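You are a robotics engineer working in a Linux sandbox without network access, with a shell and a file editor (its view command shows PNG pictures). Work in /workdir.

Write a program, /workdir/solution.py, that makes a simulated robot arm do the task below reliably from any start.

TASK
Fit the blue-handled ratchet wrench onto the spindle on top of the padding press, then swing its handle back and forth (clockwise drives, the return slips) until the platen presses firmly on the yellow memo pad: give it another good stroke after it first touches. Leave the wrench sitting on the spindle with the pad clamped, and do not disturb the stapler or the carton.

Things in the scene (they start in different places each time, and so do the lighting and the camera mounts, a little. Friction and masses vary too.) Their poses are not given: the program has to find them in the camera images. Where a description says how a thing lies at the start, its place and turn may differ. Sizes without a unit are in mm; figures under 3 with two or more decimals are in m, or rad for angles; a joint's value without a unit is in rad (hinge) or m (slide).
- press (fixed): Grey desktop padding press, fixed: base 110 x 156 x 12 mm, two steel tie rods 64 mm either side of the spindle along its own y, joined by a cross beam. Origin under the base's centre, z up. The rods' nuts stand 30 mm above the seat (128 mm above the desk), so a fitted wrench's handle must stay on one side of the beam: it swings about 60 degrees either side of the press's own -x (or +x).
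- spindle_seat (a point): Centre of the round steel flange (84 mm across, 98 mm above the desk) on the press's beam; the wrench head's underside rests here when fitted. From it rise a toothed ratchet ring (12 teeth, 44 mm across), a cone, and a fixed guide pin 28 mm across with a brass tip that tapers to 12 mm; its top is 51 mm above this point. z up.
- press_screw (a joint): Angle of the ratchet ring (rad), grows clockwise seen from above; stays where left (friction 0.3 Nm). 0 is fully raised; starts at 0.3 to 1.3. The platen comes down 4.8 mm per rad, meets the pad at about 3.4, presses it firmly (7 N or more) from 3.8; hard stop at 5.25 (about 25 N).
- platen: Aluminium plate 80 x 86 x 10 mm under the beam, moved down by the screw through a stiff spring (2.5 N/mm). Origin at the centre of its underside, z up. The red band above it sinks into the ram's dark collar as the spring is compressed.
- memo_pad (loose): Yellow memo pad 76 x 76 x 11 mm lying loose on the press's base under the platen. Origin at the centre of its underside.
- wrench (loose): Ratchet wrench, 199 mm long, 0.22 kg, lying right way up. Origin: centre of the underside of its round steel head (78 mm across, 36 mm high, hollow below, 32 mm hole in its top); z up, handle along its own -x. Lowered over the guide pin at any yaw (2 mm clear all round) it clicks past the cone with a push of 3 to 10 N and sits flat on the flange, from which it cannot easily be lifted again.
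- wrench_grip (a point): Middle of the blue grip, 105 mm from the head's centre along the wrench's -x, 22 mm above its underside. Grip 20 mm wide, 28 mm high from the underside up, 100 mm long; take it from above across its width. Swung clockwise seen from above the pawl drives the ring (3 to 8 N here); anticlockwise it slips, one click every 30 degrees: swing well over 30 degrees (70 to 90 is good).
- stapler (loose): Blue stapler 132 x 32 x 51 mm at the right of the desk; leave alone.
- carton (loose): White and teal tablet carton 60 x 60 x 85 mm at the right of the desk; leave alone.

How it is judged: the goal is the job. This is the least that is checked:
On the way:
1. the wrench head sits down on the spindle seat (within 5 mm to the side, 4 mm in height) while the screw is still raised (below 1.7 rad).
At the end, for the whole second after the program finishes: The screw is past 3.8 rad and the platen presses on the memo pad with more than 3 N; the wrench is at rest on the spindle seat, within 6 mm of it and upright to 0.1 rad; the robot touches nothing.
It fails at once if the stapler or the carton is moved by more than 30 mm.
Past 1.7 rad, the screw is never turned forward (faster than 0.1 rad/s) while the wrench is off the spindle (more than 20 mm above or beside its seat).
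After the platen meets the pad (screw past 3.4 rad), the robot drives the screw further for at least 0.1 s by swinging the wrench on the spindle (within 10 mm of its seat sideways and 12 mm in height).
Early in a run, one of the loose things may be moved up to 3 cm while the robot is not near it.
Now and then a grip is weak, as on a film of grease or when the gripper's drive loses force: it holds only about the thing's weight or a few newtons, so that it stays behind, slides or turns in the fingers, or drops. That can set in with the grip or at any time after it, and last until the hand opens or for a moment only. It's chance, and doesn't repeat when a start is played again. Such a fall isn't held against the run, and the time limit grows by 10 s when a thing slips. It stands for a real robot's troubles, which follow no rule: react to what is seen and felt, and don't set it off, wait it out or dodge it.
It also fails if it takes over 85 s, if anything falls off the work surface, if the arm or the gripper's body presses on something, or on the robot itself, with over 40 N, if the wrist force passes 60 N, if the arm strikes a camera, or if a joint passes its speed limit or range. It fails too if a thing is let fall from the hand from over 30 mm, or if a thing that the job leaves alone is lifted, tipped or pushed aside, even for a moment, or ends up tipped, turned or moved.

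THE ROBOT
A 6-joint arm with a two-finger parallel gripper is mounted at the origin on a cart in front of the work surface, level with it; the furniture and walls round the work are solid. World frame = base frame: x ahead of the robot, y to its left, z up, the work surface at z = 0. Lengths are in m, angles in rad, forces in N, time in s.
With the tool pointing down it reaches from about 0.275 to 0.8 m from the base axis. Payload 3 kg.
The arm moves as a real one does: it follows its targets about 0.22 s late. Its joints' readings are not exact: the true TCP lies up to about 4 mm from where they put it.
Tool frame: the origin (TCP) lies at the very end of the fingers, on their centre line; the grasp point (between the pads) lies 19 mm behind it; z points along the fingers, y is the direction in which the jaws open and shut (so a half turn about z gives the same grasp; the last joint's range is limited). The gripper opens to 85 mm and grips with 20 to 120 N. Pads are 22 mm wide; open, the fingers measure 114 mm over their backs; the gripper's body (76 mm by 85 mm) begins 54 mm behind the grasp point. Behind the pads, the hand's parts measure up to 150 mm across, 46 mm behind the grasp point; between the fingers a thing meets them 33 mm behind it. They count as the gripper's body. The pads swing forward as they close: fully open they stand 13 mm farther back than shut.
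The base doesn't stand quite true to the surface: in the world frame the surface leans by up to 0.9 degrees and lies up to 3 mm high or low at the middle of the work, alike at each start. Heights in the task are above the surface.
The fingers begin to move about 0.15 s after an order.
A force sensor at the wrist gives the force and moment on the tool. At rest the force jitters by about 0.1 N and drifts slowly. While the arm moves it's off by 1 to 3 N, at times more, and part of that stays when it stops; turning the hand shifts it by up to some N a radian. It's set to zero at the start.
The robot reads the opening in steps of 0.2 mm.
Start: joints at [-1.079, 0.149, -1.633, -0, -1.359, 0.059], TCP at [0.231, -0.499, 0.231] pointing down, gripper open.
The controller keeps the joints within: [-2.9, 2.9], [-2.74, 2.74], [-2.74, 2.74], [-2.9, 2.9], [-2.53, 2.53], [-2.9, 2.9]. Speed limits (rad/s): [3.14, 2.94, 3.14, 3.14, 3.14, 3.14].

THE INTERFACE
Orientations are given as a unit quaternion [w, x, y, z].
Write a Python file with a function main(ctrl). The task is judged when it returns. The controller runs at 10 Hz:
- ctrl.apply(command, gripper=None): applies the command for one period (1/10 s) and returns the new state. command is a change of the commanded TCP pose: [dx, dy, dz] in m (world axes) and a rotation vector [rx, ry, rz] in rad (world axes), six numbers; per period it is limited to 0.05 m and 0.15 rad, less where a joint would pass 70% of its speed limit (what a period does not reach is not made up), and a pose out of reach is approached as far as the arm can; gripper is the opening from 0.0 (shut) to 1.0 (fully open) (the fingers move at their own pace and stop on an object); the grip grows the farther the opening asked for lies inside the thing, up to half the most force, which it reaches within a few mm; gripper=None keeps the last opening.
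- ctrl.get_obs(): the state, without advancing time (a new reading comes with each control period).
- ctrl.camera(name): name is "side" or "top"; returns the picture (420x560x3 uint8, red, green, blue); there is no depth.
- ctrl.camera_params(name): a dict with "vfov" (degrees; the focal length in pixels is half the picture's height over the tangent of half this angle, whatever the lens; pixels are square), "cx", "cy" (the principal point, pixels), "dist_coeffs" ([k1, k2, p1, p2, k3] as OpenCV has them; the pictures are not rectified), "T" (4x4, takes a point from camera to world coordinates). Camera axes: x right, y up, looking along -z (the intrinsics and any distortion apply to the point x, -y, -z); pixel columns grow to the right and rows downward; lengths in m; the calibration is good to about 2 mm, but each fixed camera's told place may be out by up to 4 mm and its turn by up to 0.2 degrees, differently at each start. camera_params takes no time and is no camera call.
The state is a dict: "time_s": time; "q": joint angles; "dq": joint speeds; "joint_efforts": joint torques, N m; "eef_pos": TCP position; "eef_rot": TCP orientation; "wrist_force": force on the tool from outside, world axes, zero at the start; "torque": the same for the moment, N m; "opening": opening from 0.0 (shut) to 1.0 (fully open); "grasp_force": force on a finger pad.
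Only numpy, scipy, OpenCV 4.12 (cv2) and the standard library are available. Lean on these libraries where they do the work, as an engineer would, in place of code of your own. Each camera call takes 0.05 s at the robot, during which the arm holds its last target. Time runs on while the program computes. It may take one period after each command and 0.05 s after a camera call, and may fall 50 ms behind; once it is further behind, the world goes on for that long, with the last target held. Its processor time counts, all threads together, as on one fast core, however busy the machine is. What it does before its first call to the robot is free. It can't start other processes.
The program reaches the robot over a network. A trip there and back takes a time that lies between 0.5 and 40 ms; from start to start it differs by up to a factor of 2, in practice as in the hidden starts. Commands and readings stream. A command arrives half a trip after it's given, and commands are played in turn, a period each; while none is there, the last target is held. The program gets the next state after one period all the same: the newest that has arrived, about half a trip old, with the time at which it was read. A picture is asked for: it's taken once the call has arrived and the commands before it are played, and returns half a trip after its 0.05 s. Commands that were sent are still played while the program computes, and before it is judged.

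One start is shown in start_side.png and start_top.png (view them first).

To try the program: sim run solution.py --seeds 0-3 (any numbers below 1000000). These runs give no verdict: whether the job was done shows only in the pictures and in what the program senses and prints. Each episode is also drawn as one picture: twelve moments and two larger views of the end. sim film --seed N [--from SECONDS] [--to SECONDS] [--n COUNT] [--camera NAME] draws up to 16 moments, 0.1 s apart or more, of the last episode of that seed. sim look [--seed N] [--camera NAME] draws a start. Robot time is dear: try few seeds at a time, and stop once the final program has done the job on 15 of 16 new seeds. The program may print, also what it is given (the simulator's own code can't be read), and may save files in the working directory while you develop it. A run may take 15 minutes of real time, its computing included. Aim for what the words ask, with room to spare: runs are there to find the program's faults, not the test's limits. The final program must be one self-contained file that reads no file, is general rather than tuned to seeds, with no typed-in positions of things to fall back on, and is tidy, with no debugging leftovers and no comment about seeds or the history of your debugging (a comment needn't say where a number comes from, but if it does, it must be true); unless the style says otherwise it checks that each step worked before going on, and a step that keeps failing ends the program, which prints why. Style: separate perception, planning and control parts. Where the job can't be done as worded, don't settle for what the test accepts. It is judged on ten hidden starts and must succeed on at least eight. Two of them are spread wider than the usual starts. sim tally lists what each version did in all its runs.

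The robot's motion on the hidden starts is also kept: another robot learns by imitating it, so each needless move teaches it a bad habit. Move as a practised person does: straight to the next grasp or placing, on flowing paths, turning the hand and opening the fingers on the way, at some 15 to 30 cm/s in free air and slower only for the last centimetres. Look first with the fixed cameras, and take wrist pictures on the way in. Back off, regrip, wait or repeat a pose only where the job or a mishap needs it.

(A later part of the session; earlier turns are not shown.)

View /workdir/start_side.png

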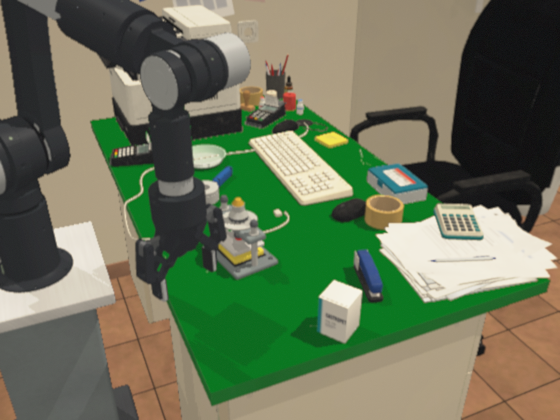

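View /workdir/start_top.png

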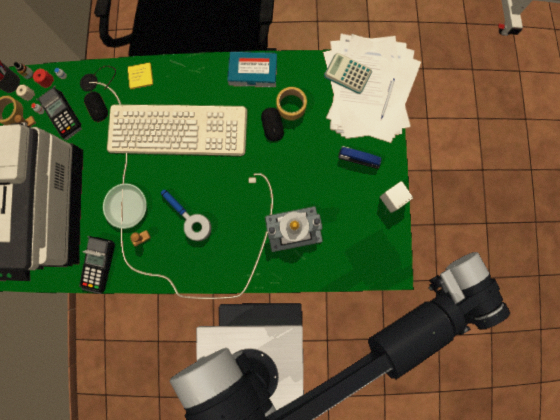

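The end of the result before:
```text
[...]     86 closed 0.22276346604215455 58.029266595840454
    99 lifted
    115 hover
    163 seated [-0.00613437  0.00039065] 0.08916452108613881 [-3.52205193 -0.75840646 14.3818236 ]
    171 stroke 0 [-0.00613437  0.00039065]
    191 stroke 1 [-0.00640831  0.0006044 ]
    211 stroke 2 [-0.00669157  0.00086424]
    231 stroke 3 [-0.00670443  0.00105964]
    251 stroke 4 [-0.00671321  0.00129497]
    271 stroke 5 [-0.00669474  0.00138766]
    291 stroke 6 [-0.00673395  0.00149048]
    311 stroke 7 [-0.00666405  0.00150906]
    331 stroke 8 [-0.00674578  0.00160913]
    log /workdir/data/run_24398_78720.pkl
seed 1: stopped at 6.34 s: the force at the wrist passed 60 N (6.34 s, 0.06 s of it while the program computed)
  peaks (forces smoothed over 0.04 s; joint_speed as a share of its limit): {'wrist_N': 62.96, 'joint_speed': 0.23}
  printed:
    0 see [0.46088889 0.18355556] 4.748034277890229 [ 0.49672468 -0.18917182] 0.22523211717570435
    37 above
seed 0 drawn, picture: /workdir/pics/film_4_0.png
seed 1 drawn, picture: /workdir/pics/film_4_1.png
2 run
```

View /workdir/pics/film_4_0.png

View /workdir/pics/film_4_1.png

```bash
cd /workdir; ls data; python3 -c "import matplotlib; print(matplotlib.__version__)"; cat > dump.py <<'E'
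import pickle,sys,numpy as np
np.set_printoptions(precision=2,suppress=True,linewidth=220,floatmode='fixed')
d=pickle.load(open(sys.argv[1],'rb')); a,b=int(sys.argv[2]),int(sys.argv[3])
p=np.array([0.2306,-0.4990,0.2307])
for i,(c,g,o) in enumerate(d['steps']):
    p=p+c[:3]; q=o['eef_rot']
    if a<=i<b: print(i,'%.2f'%o['time_s'],'cmd',p*1e3,'pos',o['eef_pos']*1e3,'yaw %.1f'%np.degrees(2*np.arctan2(q[2],q[1])),'F',o['wrist_force'],'M',o['torque'],'op %.1f gf %.0f'%(o['opening']*85,o['grasp_force']))
E
python3 dump.py data/run_24398_78720.pkl 0 175
```

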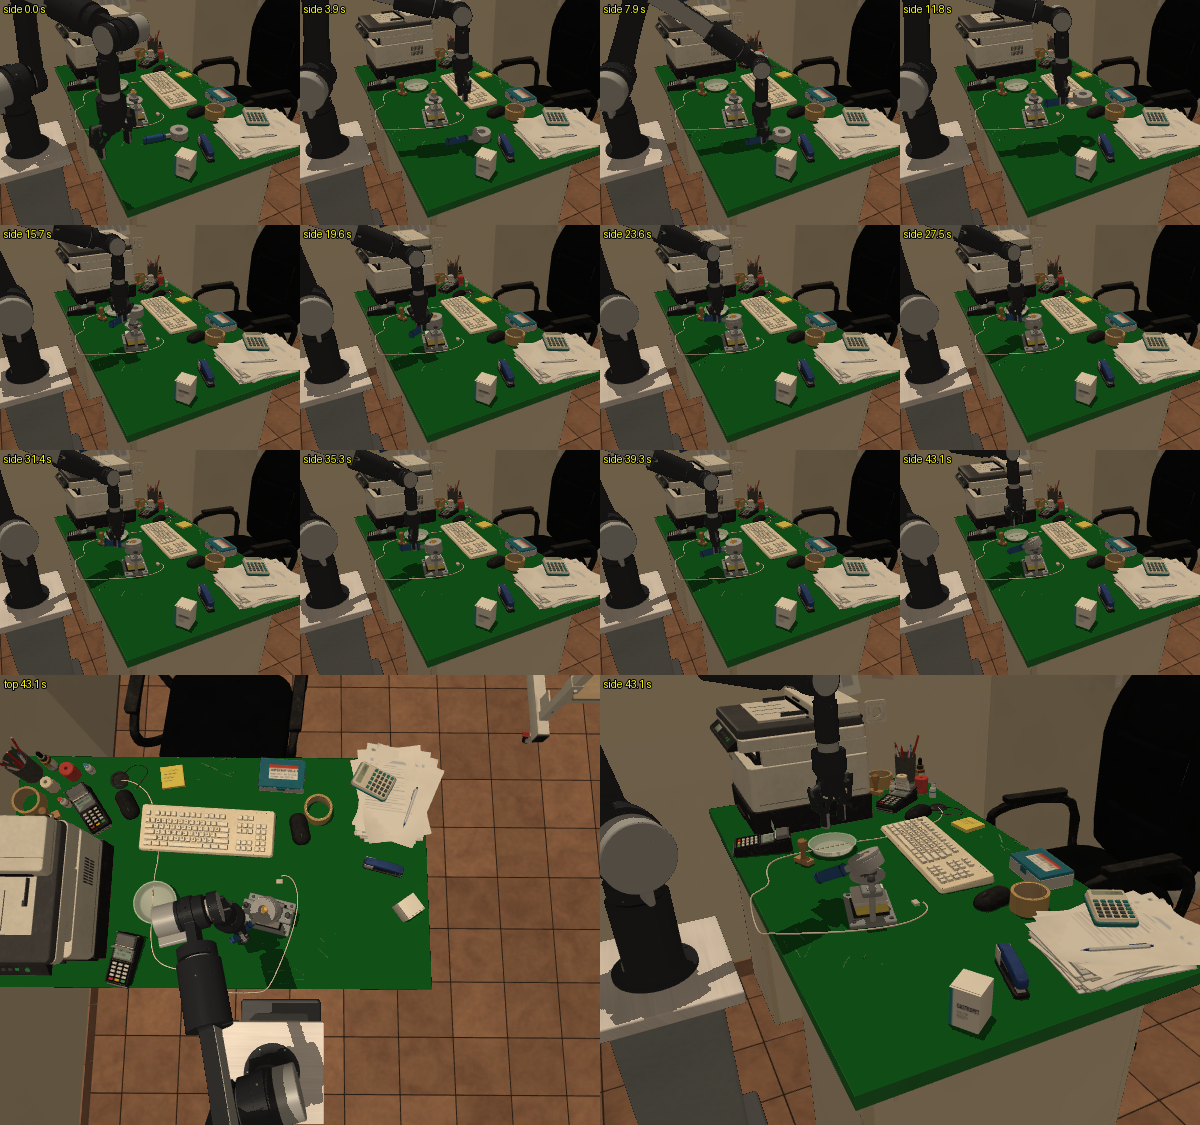

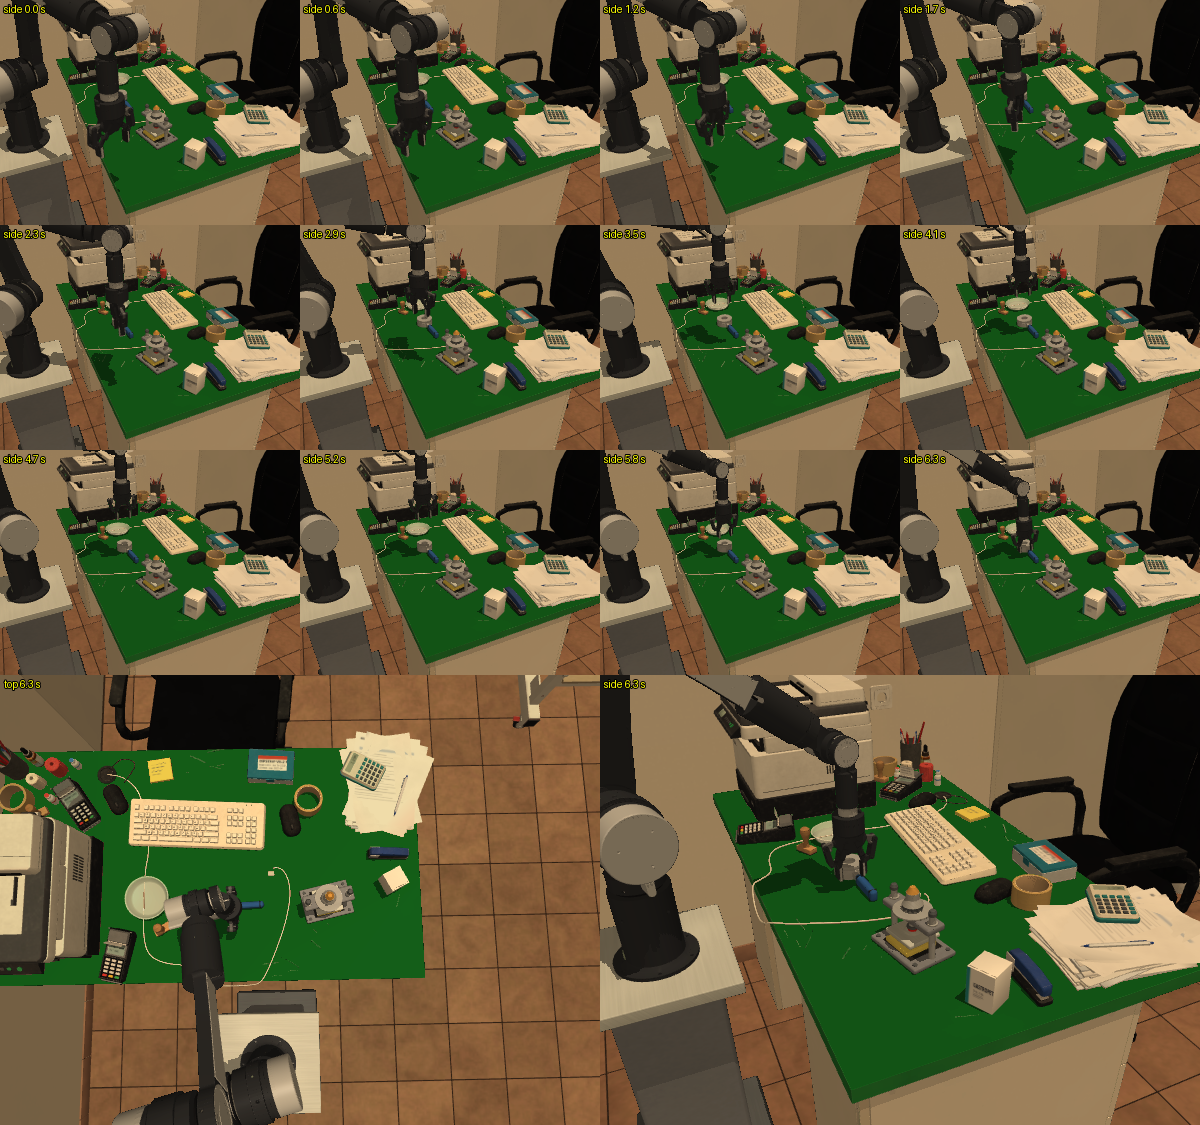

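```text
run_24398_78720.pkl
start_0.pkl
start_1.pkl
0 0.32 cmd [ 232.06 -497.48  230.54] pos [ 230.59 -499.05  230.75] yaw -65.2 F [-0.02 -0.06  0.02] M [-0.00 -0.00 -0.01] op 85.0 gf 0
1 0.42 cmd [ 236.41 -492.94  230.08] pos [ 230.59 -499.06  230.75] yaw -65.2 F [-0.11 -0.05 -0.10] M [-0.01 -0.01 -0.00] op 83.6 gf 0
2 0.52 cmd [ 243.55 -485.48  229.31] pos [ 231.20 -498.82  231.08] yaw -65.1 F [-0.41 -0.19 -0.45] M [-0.01  0.03 -0.01] op 70.7 gf 0
3 0.62 cmd [ 253.35 -475.25  228.26] pos [ 235.26 -496.00  232.54] yaw -64.4 F [-0.90 -0.23 -0.08] M [-0.03  0.03  0.00] op 56.3 gf 0
4 0.72 cmd [ 265.61 -462.45  226.94] pos [ 241.56 -488.42  231.49] yaw -63.0 F [-1.25 -0.80 -0.08] M [-0.01  0.03 -0.00] op 51.0 gf 0
5 0.98 cmd [ 280.07 -447.36  225.39] pos [ 262.61 -466.26  228.55] yaw -58.9 F [-0.61 -0.25 -0.64] M [-0.01  0.01 -0.01] op 51.0 gf 0
6 1.08 cmd [ 296.44 -430.27  223.64] pos [ 268.01 -461.00  227.79] yaw -57.8 F [-0.92  0.32  0.41] M [-0.04  0.04  0.01] op 51.0 gf 0
7 1.18 cmd [ 314.38 -411.53  221.71] pos [ 277.96 -450.49  226.17] yaw -55.8 F [-0.25 -0.83  0.02] M [-0.02  0.05 -0.01] op 51.0 gf 0
8 1.28 cmd [ 333.54 -391.53  219.65] pos [ 291.99 -435.89  224.61] yaw -53.0 F [-1.82 -0.06  0.29] M [-0.01  0.03 -0.01] op 51.0 gf 0
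9 1.38 cmd [ 353.53 -370.66  217.51] pos [ 308.62 -418.86  222.99] yaw -49.7 F [0.29 1.57 0.25] M [ 0.00  0.02 -0.01] op 51.0 gf 0
10 1.66 cmd [ 373.92 -349.37  215.32] pos [ 347.94 -377.38  219.01] yaw -41.9 F [0.07 0.22 0.39] M [0.02 0.01 0.01] op 51.0 gf 0
11 1.76 cmd [ 394.32 -328.08  213.13] pos [ 356.01 -369.14  218.15] yaw -40.2 F [-1.36 -0.07 -0.83] M [-0.04  0.06  0.00] op 51.0 gf 0
12 1.86 cmd [ 414.30 -307.21  210.99] pos [ 369.84 -355.13  216.90] yaw -37.4 F [ 0.36 -1.59 -0.50] M [-0.03  0.05  0.00] op 51.0 gf 0
13 1.96 cmd [ 433.46 -287.21  208.93] pos [ 387.55 -337.13  216.63] yaw -33.9 F [ 0.72 -1.56 -0.30] M [-0.01  0.02 -0.01] op 51.0 gf 0
14 2.06 cmd [ 451.41 -268.47  207.01] pos [ 405.60 -316.90  215.52] yaw -30.2 F [-0.14 -0.02  0.59] M [-0.00  0.02  0.00] op 51.0 gf 0
15 2.33 cmd [ 467.78 -251.38  205.25] pos [ 442.43 -274.49  208.78] yaw -22.4 F [-0.35  1.01  0.36] M [0.01 0.02 0.00] op 51.0 gf 0
16 2.42 cmd [ 482.24 -236.29  203.70] pos [ 450.81 -267.26  208.26] yaw -20.9 F [-1.07 -0.38 -0.72] M [-0.03  0.06 -0.00] op 51.0 gf 0
17 2.52 cmd [ 494.49 -223.49  202.38] pos [ 462.87 -256.37  207.05] yaw -18.6 F [-2.03 -0.73 -0.06] M [-0.03  0.03 -0.00] op 51.0 gf 0
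18 2.62 cmd [ 504.29 -213.26  201.33] pos [ 475.74 -243.20  205.36] yaw -16.1 F [-0.37 -0.54 -0.14] M [ 0.00  0.03 -0.00] op 51.0 gf 0
19 2.73 cmd [ 511.44 -205.80  200.56] pos [ 487.85 -230.47  203.95] yaw -13.7 F [ 0.13  0.82 -1.51] M [-0.00  0.02 -0.01] op 51.0 gf 0
20 3.00 cmd [ 515.79 -201.26  200.10] pos [ 508.68 -208.73  201.19] yaw -9.6 F [-0.99 -0.89  0.07] M [0.01 0.01 0.00] op 51.0 gf 0
21 3.10 cmd [ 517.24 -199.74  199.94] pos [ 511.16 -206.11  201.08] yaw -9.1 F [-0.36  0.38  0.15] M [-0.00  0.04  0.01] op 51.0 gf 0
22 3.20 cmd [ 517.24 -199.74  199.94] pos [ 513.92 -203.48  200.99] yaw -8.5 F [-0.94 -0.50 -0.08] M [0.00 0.02 0.00] op 51.0 gf 0
23 3.30 cmd [ 517.24 -199.74  199.94] pos [ 515.81 -201.54  200.71] yaw -8.2 F [-0.67 -0.27 -0.18] M [0.01 0.04 0.02] op 51.0 gf 0
24 3.40 cmd [ 517.24 -199.74  199.94] pos [ 516.62 -200.61  200.51] yaw -8.0 F [-1.00 -0.34  0.06] M [-0.01  0.04  0.01] op 51.0 gf 0
25 3.67 cmd [ 517.24 -199.74  195.41] pos [ 517.15 -200.10  200.54] yaw -7.9 F [-0.97 -0.17 -0.13] M [-0.01  0.04  0.01] op 51.0 gf 0
26 3.77 cmd [ 517.24 -199.74  182.28] pos [ 518.03 -200.32  200.21] yaw -7.9 F [-0.93 -0.28  0.12] M [0.00 0.05 0.00] op 51.0 gf 0
27 3.87 cmd [ 517.24 -199.74  161.81] pos [ 520.47 -201.08  198.21] yaw -7.9 F [-0.31 -0.10  0.82] M [-0.01  0.03  0.00] op 51.0 gf 0
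28 3.97 cmd [ 517.24 -199.74  136.03] pos [ 521.36 -201.32  188.01] yaw -7.9 F [-0.83 -0.26  0.49] M [-0.01  0.01  0.01] op 51.0 gf 0
29 4.24 cmd [ 517.24 -199.74  107.44] pos [ 518.13 -200.27  143.66] yaw -7.9 F [-0.63 -0.62  0.20] M [-0.01  0.02  0.01] op 51.0 gf 0
30 4.34 cmd [ 517.24 -199.74   78.86] pos [ 518.88 -200.51  134.47] yaw -7.9 F [-1.23 -0.62  0.49] M [-0.01  0.03  0.01] op 51.0 gf 0
31 4.44 cmd [ 517.24 -199.74   53.07] pos [ 519.78 -200.81  115.80] yaw -7.9 F [-0.68 -0.47  0.52] M [-0.02  0.03  0.01] op 51.0 gf 0
32 4.54 cmd [ 517.24 -199.74   32.61] pos [ 519.56 -200.72   91.24] yaw -7.9 F [ 0.22  1.08 -0.75] M [-0.00  0.02  0.02] op 51.0 gf 0
33 4.81 cmd [ 517.24 -199.74   19.47] pos [ 517.53 -200.09   40.81] yaw -7.9 F [-1.04 -0.74 -0.78] M [-0.01  0.04  0.01] op 51.0 gf 0
34 4.91 cmd [ 517.24 -199.74   14.94] pos [ 518.14 -200.28   34.28] yaw -7.9 F [-0.10 -0.37  0.45] M [-0.02  0.03  0.01] op 51.0 gf 0
35 5.01 cmd [ 517.24 -199.74   14.94] pos [ 518.46 -200.38   26.41] yaw -7.9 F [-0.03 -0.64 -0.13] M [-0.00  0.02  0.00] op 51.0 gf 0
36 5.11 cmd [ 517.24 -199.74   14.94] pos [ 517.56 -200.09   19.99] yaw -7.9 F [-1.50 -0.25 -0.87] M [-0.00  0.02  0.01] op 51.0 gf 0
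37 5.21 cmd [ 517.24 -199.74   14.94] pos [ 517.26 -199.99   17.16] yaw -7.9 F [-0.81 -0.60 -0.27] M [-0.00  0.04 -0.00] op 51.0 gf 0
38 5.31 cmd [ 517.24 -199.74   14.94] pos [ 517.50 -200.08   16.43] yaw -7.9 F [-0.63 -0.35 -0.21] M [-0.00  0.02  0.01] op 51.0 gf 0
39 5.58 cmd [ 517.24 -199.74   14.24] pos [ 517.48 -200.06   15.81] yaw -7.9 F [-0.78 -0.20  0.09] M [-0.01  0.03  0.02] op 51.0 gf 0
40 5.68 cmd [ 517.24 -199.74   13.54] pos [ 517.47 -200.04   15.58] yaw -7.9 F [-0.58 -0.13  0.24] M [-0.02  0.04  0.01] op 51.0 gf 0
41 5.78 cmd [ 517.24 -199.74   12.84] pos [ 517.44 -200.05   15.08] yaw -7.9 F [-0.64 -0.44  0.19] M [0.00 0.03 0.00] op 51.0 gf 0
42 5.88 cmd [ 517.24 -199.74   12.14] pos [ 517.40 -200.03   14.41] yaw -7.9 F [-0.61 -0.33  0.26] M [ 0.00  0.02 -0.00] op 51.0 gf 0
43 5.98 cmd [ 517.24 -199.74   11.44] pos [ 517.35 -200.03   13.68] yaw -7.9 F [-0.59 -0.11  0.21] M [ 0.01  0.02 -0.01] op 51.0 gf 0
44 6.08 cmd [ 517.24 -199.74   10.74] pos [ 517.34 -200.02   12.99] yaw -7.9 F [-0.67  0.18 -0.19] M [0.00 0.03 0.01] op 51.0 gf 0
45 6.18 cmd [ 517.24 -199.74   10.04] pos [ 517.34 -200.01   12.29] yaw -7.9 F [-0.76 -0.08  0.16] M [0.00 0.01 0.02] op 51.0 gf 0
46 6.28 cmd [ 517.24 -199.74    9.34] pos [ 517.35 -200.02   11.61] yaw -7.9 F [-1.03 -0.15 -0.13] M [-0.00  0.03  0.01] op 51.0 gf 0
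47 6.38 cmd [ 517.24 -199.74    8.64] pos [ 517.35 -200.03   10.92] yaw -7.9 F [-0.63 -0.13 -0.00] M [-0.00  0.01  0.00] op 51.0 gf 0
48 6.48 cmd [ 517.24 -199.74    7.94] pos [ 517.35 -200.03   10.21] yaw -7.9 F [-0.92 -0.17  0.05] M [0.01 0.02 0.01] op 51.0 gf 0
49 6.58 cmd [ 517.24 -199.74    7.24] pos [ 517.33 -200.02    9.52] yaw -7.9 F [-0.86 -0.21  0.07] M [-0.01  0.02  0.01] op 51.0 gf 0
50 6.68 cmd [ 517.24 -199.74    6.54] pos [ 517.35 -200.03    8.81] yaw -7.9 F [-0.37 -0.09  0.17] M [0.01 0.03 0.01] op 51.0 gf 0
51 6.78 cmd [ 517.24 -199.74    5.84] pos [ 517.35 -200.02    8.11] yaw -7.9 F [-0.96 -0.09 -0.02] M [-0.01  0.02  0.00] op 51.0 gf 0
52 6.88 cmd [ 517.24 -199.74    5.14] pos [ 517.33 -200.01    7.41] yaw -7.9 F [-0.73  0.06  0.23] M [ 0.01  0.02 -0.00] op 51.0 gf 0
53 6.98 cmd [ 517.24 -199.74    4.44] pos [ 517.35 -200.04    6.72] yaw -7.9 F [-0.85  0.01  0.19] M [-0.00  0.03  0.01] op 51.0 gf 0
54 7.08 cmd [ 517.24 -199.74    3.74] pos [ 517.35 -200.02    6.02] yaw -7.9 F [-0.72 -0.07  0.03] M [-0.00  0.02 -0.00] op 51.0 gf 0
55 7.18 cmd [ 517.24 -199.74    3.04] pos [ 517.33 -200.01    5.31] yaw -7.9 F [-0.96  0.15  0.25] M [-0.01  0.03  0.01] op 51.0 gf 0
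56 7.28 cmd [ 517.24 -199.74    2.34] pos [ 517.35 -200.00    4.61] yaw -7.9 F [-0.55 -0.02 -0.07] M [-0.01  0.03 -0.00] op 51.0 gf 0
57 7.38 cmd [ 517.24 -199.74    1.64] pos [ 517.33 -200.03    3.90] yaw -7.9 F [-0.66 -0.21  0.07] M [0.00 0.02 0.01] op 51.0 gf 0
58 7.48 cmd [ 517.24 -199.74    0.94] pos [ 517.35 -200.02    3.22] yaw -7.9 F [-0.54 -0.09 -0.14] M [-0.00  0.02  0.01] op 51.0 gf 0
59 7.58 cmd [ 517.24 -199.74    0.24] pos [ 517.35 -200.01    2.51] yaw -7.9 F [-0.31 -0.07 -0.13] M [-0.01  0.01 -0.00] op 51.0 gf 0
60 7.68 cmd [ 517.24 -199.74   -0.46] pos [ 517.34 -200.01    1.81] yaw -7.9 F [-0.84 -0.04  0.10] M [ 0.01 -0.00  0.01] op 51.0 gf 0
61 7.78 cmd [ 517.24 -199.74   -1.16] pos [ 517.35 -200.03    1.11] yaw -7.9 F [-0.41  0.24 -0.25] M [0.00 0.02 0.00] op 51.0 gf 0
62 7.88 cmd [ 517.24 -199.74   -1.86] pos [ 517.34 -200.01    0.41] yaw -7.9 F [-0.55 -0.04  0.29] M [0.00 0.02 0.01] op 51.0 gf 0
63 7.98 cmd [ 517.24 -199.74   -2.56] pos [ 517.35 -200.02   -0.29] yaw -7.9 F [-0.84 -0.24 -0.03] M [-0.01  0.01  0.00] op 51.0 gf 0
64 8.08 cmd [ 517.24 -199.74   -3.26] pos [ 517.34 -200.02   -0.99] yaw -7.9 F [-0.50  0.09  0.08] M [0.00 0.01 0.00] op 51.0 gf 0
65 8.18 cmd [ 517.24 -199.74   -3.96] pos [ 517.36 -200.02   -1.29] yaw -7.9 F [-1.90  1.15 13.35] M [0.61 0.20 0.05] op 51.0 gf 7
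66 8.28 cmd [ 517.24 -199.74   -3.96] pos [ 517.37 -200.01   -1.38] yaw -7.9 F [-3.07  1.95 19.81] M [0.96 0.39 0.09] op 51.0 gf 10
67 8.38 cmd [ 517.24 -199.74   -3.96] pos [ 517.39 -200.03   -1.42] yaw -7.9 F [-4.51  2.69 25.61] M [1.21 0.62 0.12] op 51.0 gf 13
68 8.48 cmd [ 517.24 -199.74   -3.96] pos [ 517.39 -200.03   -1.43] yaw -7.9 F [-4.53  2.70 27.34] M [1.24 0.64 0.12] op 51.0 gf 14
69 8.58 cmd [ 517.24 -199.74   -3.96] pos [ 517.40 -200.02   -1.42] yaw -7.9 F [-4.57  2.88 28.01] M [1.25 0.62 0.12] op 51.0 gf 14
70 8.68 cmd [ 517.24 -199.74   -1.34] pos [ 517.39 -200.02   -1.44] yaw -7.9 F [-4.65  2.78 28.20] M [1.26 0.64 0.11] op 51.0 gf 14
71 8.78 cmd [ 517.24 -199.74    3.90] pos [ 517.40 -200.03   -1.43] yaw -7.9 F [-4.54  2.83 28.21] M [1.26 0.65 0.13] op 51.0 gf 14
72 8.88 cmd [ 517.24 -199.74    6.52] pos [ 517.39 -200.03   -1.43] yaw -7.9 F [-4.63  2.74 28.18] M [1.25 0.65 0.12] op 51.0 gf 14
73 8.98 cmd [ 517.24 -199.74    6.52] pos [ 517.33 -200.02   -1.23] yaw -7.9 F [ 0.53 -0.39  7.31] M [ 0.17 -0.27 -0.03] op 51.0 gf 3
74 9.08 cmd [ 517.24 -199.74    6.52] pos [ 516.45 -199.77   -0.56] yaw -7.9 F [-1.19 -0.63  0.23] M [-0.01  0.02  0.01] op 51.0 gf 0
75 9.18 cmd [ 517.24 -199.74    6.52] pos [ 515.71 -199.51    1.48] yaw -7.9 F [-0.73 -0.30  0.08] M [0.01 0.03 0.01] op 51.0 gf 0
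76 9.28 cmd [ 517.24 -199.74    6.52] pos [ 516.12 -199.63    3.74] yaw -7.9 F [-0.62 -0.25  0.13] M [0.00 0.02 0.02] op 51.0 gf 0
77 9.38 cmd [ 517.24 -199.74    6.52] pos [ 516.31 -199.68    5.10] yaw -7.9 F [-0.52 -0.09 -0.11] M [-0.00  0.02  0.01] op 49.6 gf 0
78 9.48 cmd [ 517.24 -199.74    6.52] pos [ 516.42 -199.72    5.81] yaw -7.9 F [-0.78 -0.48  0.06] M [-0.05  0.03 -0.01] op 35.3 gf 0
79 9.58 cmd [ 517.24 -199.74    6.52] pos [ 516.42 -199.76    6.16] yaw -7.9 F [-3.17 -2.89 11.43] M [-0.42  0.37 -0.44] op 20.6 gf 29
80 9.68 cmd [ 517.24 -199.74    6.52] pos [ 516.38 -199.69    6.40] yaw -7.9 F [-0.34  0.18 -1.79] M [0.09 0.14 0.02] op 18.9 gf 58
81 9.78 cmd [ 517.24 -199.74    6.52] pos [ 516.36 -199.70    6.40] yaw -7.9 F [-0.74 -0.41 -1.77] M [0.02 0.19 0.01] op 18.9 gf 58
82 9.88 cmd [ 517.24 -199.74    6.52] pos [ 516.35 -199.71    6.39] yaw -7.9 F [-0.70 -0.49 -1.82] M [0.03 0.19 0.00] op 18.9 gf 58
83 9.98 cmd [ 517.24 -199.74    6.52] pos [ 516.36 -199.69    6.40] yaw -7.9 F [-0.71 -0.37 -1.74] M [0.01 0.18 0.01] op 18.9 gf 58
84 10.08 cmd [ 517.24 -199.74    6.52] pos [ 516.35 -199.71    6.41] yaw -7.9 F [-0.69 -0.33 -1.73] M [0.02 0.19 0.00] op 18.9 gf 58
85 10.18 cmd [ 517.24 -199.74    6.52] pos [ 516.33 -199.71    6.40] yaw -7.9 F [-0.69 -0.45 -1.79] M [0.04 0.19 0.00] op 18.9 gf 58
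86 10.46 cmd [ 517.24 -199.74   10.93] pos [ 516.77 -199.84    6.68] yaw -7.9 F [-0.69 -0.16 -3.02] M [0.01 0.17 0.01] op 18.9 gf 58
87 10.56 cmd [ 517.24 -199.74   23.71] pos [ 516.79 -199.83    7.46] yaw -7.9 F [-0.61 -0.12 -3.04] M [ 0.02  0.15 -0.00] op 18.9 gf 58
88 10.66 cmd [ 517.24 -199.74   43.62] pos [ 516.45 -199.73   11.69] yaw -7.9 F [-0.06 -0.92 -3.16] M [0.02 0.15 0.02] op 18.9 gf 58
89 10.76 cmd [ 517.24 -199.74   68.71] pos [ 516.51 -199.74   22.31] yaw -7.9 F [-1.57 -0.99 -2.52] M [0.01 0.18 0.02] op 18.9 gf 58
90 11.03 cmd [ 517.24 -199.74   96.52] pos [ 518.84 -200.50   63.78] yaw -7.9 F [-0.21 -0.92 -1.73] M [-0.01  0.11 -0.01] op 18.9 gf 58
91 11.12 cmd [ 517.24 -199.74  124.33] pos [ 517.31 -200.01   72.27] yaw -7.9 F [-1.45 -0.56 -3.95] M [0.02 0.16 0.01] op 18.9 gf 58
92 11.22 cmd [ 517.24 -199.74  149.42] pos [ 516.32 -199.67   89.79] yaw -7.9 F [-0.90  0.50 -3.57] M [ 0.02  0.17 -0.00] op 18.9 gf 58
93 11.32 cmd [ 517.24 -199.74  169.33] pos [ 517.23 -199.98  113.90] yaw -7.9 F [-2.31 -0.92 -2.65] M [0.00 0.14 0.00] op 18.9 gf 58
94 11.60 cmd [ 517.24 -199.74  182.12] pos [ 518.26 -200.30  163.62] yaw -7.9 F [-0.98 -0.21 -1.90] M [0.02 0.14 0.01] op 18.9 gf 58
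95 11.70 cmd [ 517.24 -199.74  186.52] pos [ 517.12 -199.94  169.11] yaw -7.9 F [-1.06 -0.67 -2.87] M [0.03 0.15 0.01] op 18.9 gf 58
96 11.80 cmd [ 517.24 -199.74  186.52] pos [ 516.80 -199.83  176.62] yaw -7.9 F [-0.99 -0.10 -2.38] M [0.03 0.16 0.01] op 18.9 gf 58
97 11.90 cmd [ 517.24 -199.74  186.52] pos [ 517.48 -200.05  182.89] yaw -7.9 F [-0.16 -0.52 -2.37] M [ 0.01  0.12 -0.00] op 18.9 gf 58
98 12.00 cmd [ 517.24 -199.74  186.52] pos [ 517.51 -200.07  185.48] yaw -7.9 F [-0.54 -0.43 -2.85] M [0.01 0.15 0.00] op 18.9 gf 58
99 12.27 cmd [ 515.14 -196.16  186.22] pos [ 517.19 -199.96  186.65] yaw -7.9 F [-0.79 -0.19 -2.88] M [0.02 0.14 0.01] op 18.9 gf 58
100 12.37 cmd [ 508.99 -185.71  185.33] pos [ 517.51 -199.46  187.53] yaw -7.7 F [-0.86 -0.12 -3.50] M [-0.01  0.17  0.01] op 18.9 gf 58
101 12.47 cmd [ 499.30 -169.23  183.93] pos [ 517.56 -196.37  190.11] yaw -6.9 F [-0.30 -0.03 -1.65] M [-0.07  0.04 -0.01] op 18.9 gf 58
102 12.57 cmd [ 486.85 -148.06  182.14] pos [ 510.59 -187.05  188.61] yaw -5.1 F [-0.77  1.21 -2.53] M [-0.05  0.13 -0.00] op 18.9 gf 58
103 12.84 cmd [ 472.65 -123.91  180.09] pos [ 490.38 -153.44  185.44] yaw 1.4 F [-1.62 -0.17 -2.23] M [-0.01  0.17  0.01] op 18.9 gf 58
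104 12.94 cmd [457.86 -98.75 177.96] pos [ 486.10 -145.14  183.81] yaw 3.3 F [ 0.11 -1.93 -2.59] M [-0.15  0.07 -0.01] op 18.9 gf 58
105 13.04 cmd [443.66 -74.61 175.91] pos [ 475.96 -128.71  181.25] yaw 6.6 F [ 0.30 -1.81 -1.95] M [-0.09  0.12  0.01] op 18.9 gf 58
106 13.14 cmd [431.21 -53.44 174.11] pos [ 463.32 -107.26  179.56] yaw 10.8 F [-0.25 -2.00 -2.34] M [-0.06  0.15  0.00] op 18.9 gf 58
107 13.41 cmd [421.52 -36.96 172.71] pos [436.18 -61.02 176.69] yaw 20.1 F [-0.68  0.23 -2.79] M [-0.02  0.19  0.02] op 18.9 gf 58
108 13.51 cmd [415.37 -26.51 171.83] pos [431.96 -53.01 175.55] yaw 21.8 F [-0.68 -0.13 -2.81] M [-0.10  0.09  0.01] op 18.9 gf 58
109 13.61 cmd [413.27 -22.92 171.52] pos [425.12 -42.43 173.78] yaw 24.0 F [-1.25 -0.18 -3.56] M [-0.05  0.15  0.02] op 18.9 gf 58
110 13.71 cmd [413.27 -22.92 171.52] pos [419.20 -32.86 172.97] yaw 25.9 F [-1.85 -0.15 -3.01] M [-0.02  0.19  0.01] op 18.9 gf 58
111 13.81 cmd [413.27 -22.92 171.52] pos [416.04 -27.06 172.87] yaw 27.1 F [-1.72 -0.60 -2.29] M [-0.03  0.16  0.02] op 18.9 gf 58
112 13.91 cmd [413.27 -22.92 171.52] pos [414.71 -24.60 172.70] yaw 27.6 F [-1.26 -0.54 -2.43] M [-0.06  0.17  0.02] op 18.9 gf 58
113 14.01 cmd [413.27 -22.92 171.52] pos [414.05 -23.74 172.37] yaw 27.8 F [-1.14 -0.45 -2.37] M [-0.07  0.16  0.00] op 18.9 gf 58
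114 14.11 cmd [413.27 -22.92 171.52] pos [413.71 -23.51 172.15] yaw 27.9 F [-0.98 -0.42 -2.51] M [-0.07  0.15  0.01] op 18.9 gf 58
115 14.38 cmd [413.27 -22.92 169.52] pos [413.46 -23.30 172.12] yaw 27.9 F [-0.97 -0.63 -2.68] M [-0.07  0.16  0.01] op 18.9 gf 58
116 14.65 cmd [413.27 -22.92 167.52] pos [413.46 -23.21 171.05] yaw 27.9 F [-0.99 -0.74 -2.74] M [-0.09  0.14  0.01] op 18.9 gf 58
117 14.75 cmd [413.27 -22.92 165.52] pos [413.55 -23.21 170.70] yaw 27.9 F [-1.02 -0.73 -2.62] M [-0.07  0.15  0.01] op 18.9 gf 58
118 14.85 cmd [413.27 -22.92 163.52] pos [413.78 -23.18 169.89] yaw 27.9 F [-1.05 -0.65 -2.77] M [-0.08  0.14  0.02] op 18.9 gf 58
119 14.95 cmd [413.27 -22.92 161.52] pos [413.94 -23.18 168.85] yaw 27.9 F [-1.04 -0.69 -2.75] M [-0.08  0.15  0.02] op 18.9 gf 58
120 15.05 cmd [413.27 -22.92 159.52] pos [413.95 -23.16 166.88] yaw 27.9 F [-1.17 -0.92 -2.06] M [-0.07  0.14  0.01] op 18.9 gf 58
121 15.15 cmd [413.27 -22.92 157.52] pos [413.70 -23.17 164.06] yaw 27.9 F [-1.55 -0.20 -2.68] M [-0.07  0.15  0.01] op 18.9 gf 58
122 15.25 cmd [413.27 -22.92 155.52] pos [413.49 -23.17 161.42] yaw 27.9 F [-0.77 -0.30 -2.65] M [-0.08  0.15  0.02] op 18.9 gf 58
123 15.35 cmd [413.27 -22.92 153.52] pos [413.43 -23.18 159.14] yaw 27.9 F [-0.75 -0.85 -2.97] M [-0.07  0.15  0.01] op 18.9 gf 58
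124 15.45 cmd [413.27 -22.92 151.52] pos [413.42 -23.17 157.03] yaw 27.9 F [-0.67 -0.24 -2.36] M [-0.07  0.15  0.01] op 18.9 gf 58
125 15.55 cmd [413.27 -22.92 149.52] pos [413.39 -23.19 154.98] yaw 27.9 F [-1.05 -1.07 -2.87] M [-0.07  0.14  0.01] op 18.9 gf 58
126 15.82 cmd [413.27 -22.92 147.52] pos [413.27 -23.18 150.65] yaw 27.9 F [-0.86 -0.39 -2.77] M [-0.07  0.14  0.01] op 18.9 gf 58
127 15.93 cmd [413.27 -22.92 145.52] pos [413.40 -23.18 149.98] yaw 27.9 F [-0.78 -0.25 -2.90] M [-0.06  0.14 -0.01] op 18.9 gf 58
128 16.02 cmd [413.27 -22.92 143.52] pos [413.49 -23.18 148.64] yaw 27.9 F [-0.78 -0.79 -2.45] M [-0.08  0.14  0.01] op 18.9 gf 58
129 16.12 cmd [413.27 -22.92 141.52] pos [413.41 -23.18 146.79] yaw 27.9 F [-0.76 -0.47 -2.77] M [-0.07  0.15  0.01] op 18.9 gf 58
130 16.23 cmd [413.27 -22.92 139.52] pos [413.36 -23.18 144.83] yaw 27.9 F [-0.70 -0.63 -2.69] M [-0.08  0.14  0.01] op 18.9 gf 58
131 16.32 cmd [413.27 -22.92 137.52] pos [413.35 -23.17 142.84] yaw 27.9 F [-0.84 -0.60 -2.42] M [-0.07  0.16  0.03] op 18.9 gf 58
132 16.43 cmd [413.27 -22.92 135.52] pos [413.35 -23.19 140.86] yaw 27.9 F [-1.36 -0.94 -2.56] M [-0.08  0.15  0.01] op 18.9 gf 58
133 16.52 cmd [413.27 -22.92 133.52] pos [413.36 -23.20 138.89] yaw 27.9 F [-0.87 -0.20 -2.45] M [-0.07  0.13  0.01] op 18.9 gf 58
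134 16.62 cmd [413.27 -22.92 131.52] pos [413.37 -23.18 136.90] yaw 27.9 F [-0.92 -0.36 -2.85] M [-0.07  0.14  0.01] op 18.9 gf 58
135 16.73 cmd [413.27 -22.92 129.52] pos [413.36 -23.19 134.90] yaw 27.9 F [-0.97  0.03 -2.83] M [-0.08  0.14  0.01] op 18.9 gf 58
136 17.00 cmd [413.27 -22.92 127.52] pos [413.28 -23.19 130.65] yaw 27.9 F [-0.89 -0.79 -2.59] M [-0.08  0.14  0.01] op 18.9 gf 58
137 17.10 cmd [413.27 -22.92 125.52] pos [413.41 -23.18 129.98] yaw 27.9 F [-0.61 -0.46 -2.13] M [-0.08  0.13  0.02] op 18.9 gf 58
138 17.20 cmd [413.27 -22.92 123.52] pos [413.42 -23.18 128.64] yaw 27.9 F [-1.85 -0.77 -1.73] M [-0.02  0.28  0.06] op 18.9 gf 58
139 17.30 cmd [413.27 -22.92 121.54] pos [412.97 -23.19 126.82] yaw 27.9 F [-5.21 -0.30  0.65] M [0.10 0.59 0.19] op 18.9 gf 58
140 17.40 cmd [413.01 -22.92 119.91] pos [412.49 -23.15 124.80] yaw 28.0 F [-9.50  2.05  0.43] M [0.43 1.27 0.43] op 18.7 gf 58
141 17.50 cmd [412.40 -22.74 118.25] pos [411.97 -23.21 122.85] yaw 28.0 F [-9.81  0.23  4.68] M [0.39 1.19 0.46] op 18.7 gf 59
142 17.60 cmd [411.78 -22.70 117.23] pos [411.36 -23.22 121.10] yaw 28.0 F [-11.58   0.55   5.43] M [0.44 1.38 0.50] op 18.7 gf 59
143 17.70 cmd [411.01 -22.63 116.32] pos [410.74 -23.23 119.58] yaw 28.0 F [-13.12  -0.16   6.52] M [0.35 1.57 0.51] op 18.7 gf 59
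144 17.80 cmd [410.12 -22.61 115.58] pos [410.18 -23.26 118.35] yaw 28.0 F [-13.66  -0.28   8.96] M [0.40 1.63 0.56] op 18.7 gf 59
145 17.90 cmd [409.18 -22.60 115.20] pos [409.39 -23.26 117.14] yaw 28.0 F [-13.57   0.05   8.53] M [0.42 1.61 0.54] op 18.7 gf 59
146 18.17 cmd [408.25 -22.56 114.76] pos [408.93 -23.28 115.03] yaw 28.0 F [-7.58 -0.53  9.83] M [0.40 0.52 0.28] op 18.7 gf 60
147 18.27 cmd [407.81 -22.57 114.51] pos [408.92 -23.28 114.65] yaw 28.0 F [-5.52 -0.53  8.87] M [0.40 0.19 0.21] op 18.7 gf 60
148 18.37 cmd [407.52 -22.58 114.12] pos [408.89 -23.27 114.14] yaw 28.0 F [-3.26  0.08 10.00] M [ 0.57 -0.22  0.17] op 18.7 gf 60
149 18.47 cmd [407.42 -22.55 113.89] pos [408.84 -23.27 113.66] yaw 28.0 F [-1.71  0.62  9.62] M [ 0.62 -0.46  0.13] op 18.7 gf 60
150 18.57 cmd [407.41 -22.54 113.61] pos [408.83 -23.26 113.32] yaw 28.0 F [-1.53  0.87 12.34] M [ 0.75 -0.67  0.12] op 18.7 gf 60
151 18.67 cmd [407.39 -22.51 113.74] pos [408.45 -23.30 112.96] yaw 28.0 F [-0.79 -1.14  9.33] M [ 0.37 -0.62 -0.03] op 18.7 gf 60
152 18.77 cmd [407.39 -22.51 113.41] pos [407.05 -23.13 111.81] yaw 28.0 F [-0.09 -0.40 -1.39] M [ 0.04 -0.16 -0.01] op 18.7 gf 59
153 18.87 cmd [407.39 -22.51 111.48] pos [406.58 -22.79 111.43] yaw 28.1 F [ 0.19 -0.08 -2.28] M [-0.01 -0.12 -0.02] op 18.7 gf 59
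154 18.97 cmd [407.41 -22.50 109.48] pos [406.76 -22.67 111.92] yaw 28.0 F [ 0.10 -0.12 -2.28] M [ 0.02 -0.11 -0.01] op 18.7 gf 59
155 19.07 cmd [407.42 -22.50 107.48] pos [407.43 -22.64 111.62] yaw 28.0 F [-0.07 -0.38 -1.86] M [ 0.04 -0.14  0.00] op 18.7 gf 59
156 19.34 cmd [407.42 -22.50 105.48] pos [407.91 -22.64 109.98] yaw 28.0 F [-1.26 -0.14 -1.85] M [0.05 0.06 0.05] op 18.7 gf 59
157 19.44 cmd [407.42 -22.50 103.48] pos [407.98 -22.63 109.66] yaw 28.0 F [-2.53 -0.19 -1.43] M [0.03 0.26 0.08] op 18.7 gf 59
158 19.54 cmd [407.37 -22.49 101.54] pos [407.99 -22.62 108.37] yaw 28.0 F [-2.43 -0.32 -1.27] M [0.04 0.28 0.11] op 18.7 gf 59
159 19.64 cmd [407.34 -22.49  99.63] pos [407.90 -22.65 105.85] yaw 27.9 F [-1.36  0.47 -2.13] M [0.03 0.16 0.06] op 18.7 gf 59
160 19.74 cmd [407.34 -22.49  97.63] pos [407.87 -22.64 103.40] yaw 28.0 F [-0.96 -0.04 -2.17] M [0.03 0.04 0.05] op 18.7 gf 59
161 19.84 cmd [407.34 -22.49  95.63] pos [408.07 -22.66 101.62] yaw 28.0 F [-4.50 -1.18 11.87] M [0.19 0.09 0.09] op 18.7 gf 61
162 19.94 cmd [407.13 -22.53  95.69] pos [408.42 -22.81 100.75] yaw 28.0 F [-8.18 -0.43 16.91] M [0.42 0.50 0.27] op 18.7 gf 62
163 20.21 cmd [407.13 -22.53  96.69] pos [408.81 -22.90  98.54] yaw 28.0 F [-4.53 -0.14 13.58] M [ 0.37 -0.07  0.14] op 18.7 gf 62
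164 20.31 cmd [407.13 -22.53  97.69] pos [408.82 -22.91  98.51] yaw 28.0 F [-6.22 -0.47 14.84] M [0.36 0.25 0.18] op 18.7 gf 62
165 20.41 cmd [407.13 -22.53  98.69] pos [408.85 -22.92  98.51] yaw 28.0 F [-6.24 -0.45 14.88] M [0.35 0.23 0.21] op 18.7 gf 62
166 20.51 cmd [407.13 -22.53  99.69] pos [408.84 -22.92  98.51] yaw 28.0 F [-6.09 -0.56 14.79] M [0.35 0.24 0.19] op 18.7 gf 62
167 20.61 cmd [407.13 -22.53 100.69] pos [408.82 -22.89  98.49] yaw 28.0 F [-6.13 -0.59 14.88] M [0.36 0.24 0.18] op 18.7 gf 62
168 20.71 cmd [407.13 -22.53 101.69] pos [408.85 -22.90  98.52] yaw 28.0 F [-6.11 -0.49 14.76] M [0.36 0.23 0.18] op 18.7 gf 62
169 20.81 cmd [407.13 -22.53 102.69] pos [408.77 -22.91  98.53] yaw 28.0 F [-1.84  0.34 13.91] M [ 0.51 -0.56  0.13] op 18.7 gf 62
170 20.91 cmd [407.13 -22.53 103.69] pos [408.67 -22.89  98.56] yaw 28.0 F [ 1.27  1.24 13.88] M [ 0.68 -1.10  0.06] op 18.7 gf 62
171 21.01 cmd [406.69 -21.70 103.69] pos [408.37 -22.89  98.66] yaw 28.0 F [ 2.47  1.20 13.16] M [ 0.62 -1.27 -0.01] op 18.7 gf 62
172 21.11 cmd [405.48 -19.16 103.69] pos [407.59 -22.92  99.15] yaw 27.7 F [2.04 0.82 6.85] M [ 0.41 -0.75  0.02] op 18.7 gf 61
173 21.21 cmd [403.63 -14.96 103.69] pos [406.95 -22.30  99.64] yaw 26.9 F [ 0.86 -0.87  0.16] M [ 0.01 -0.25 -0.03] op 18.7 gf 60
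174 21.31 cmd [401.48  -9.11 103.69] pos [406.26 -20.15 101.11] yaw 25.3 F [-1.12  0.40 -2.90] M [0.07 0.10 0.08] op 18.7 gf 59
Traceback (most recent call last):
  File "<string>", line 1, in <module>
    import matplotlib; print(matplotlib.__version__)
    ^^^^^^^^^^^^^^^^^
ModuleNotFoundError: No module named 'matplotlib'
```

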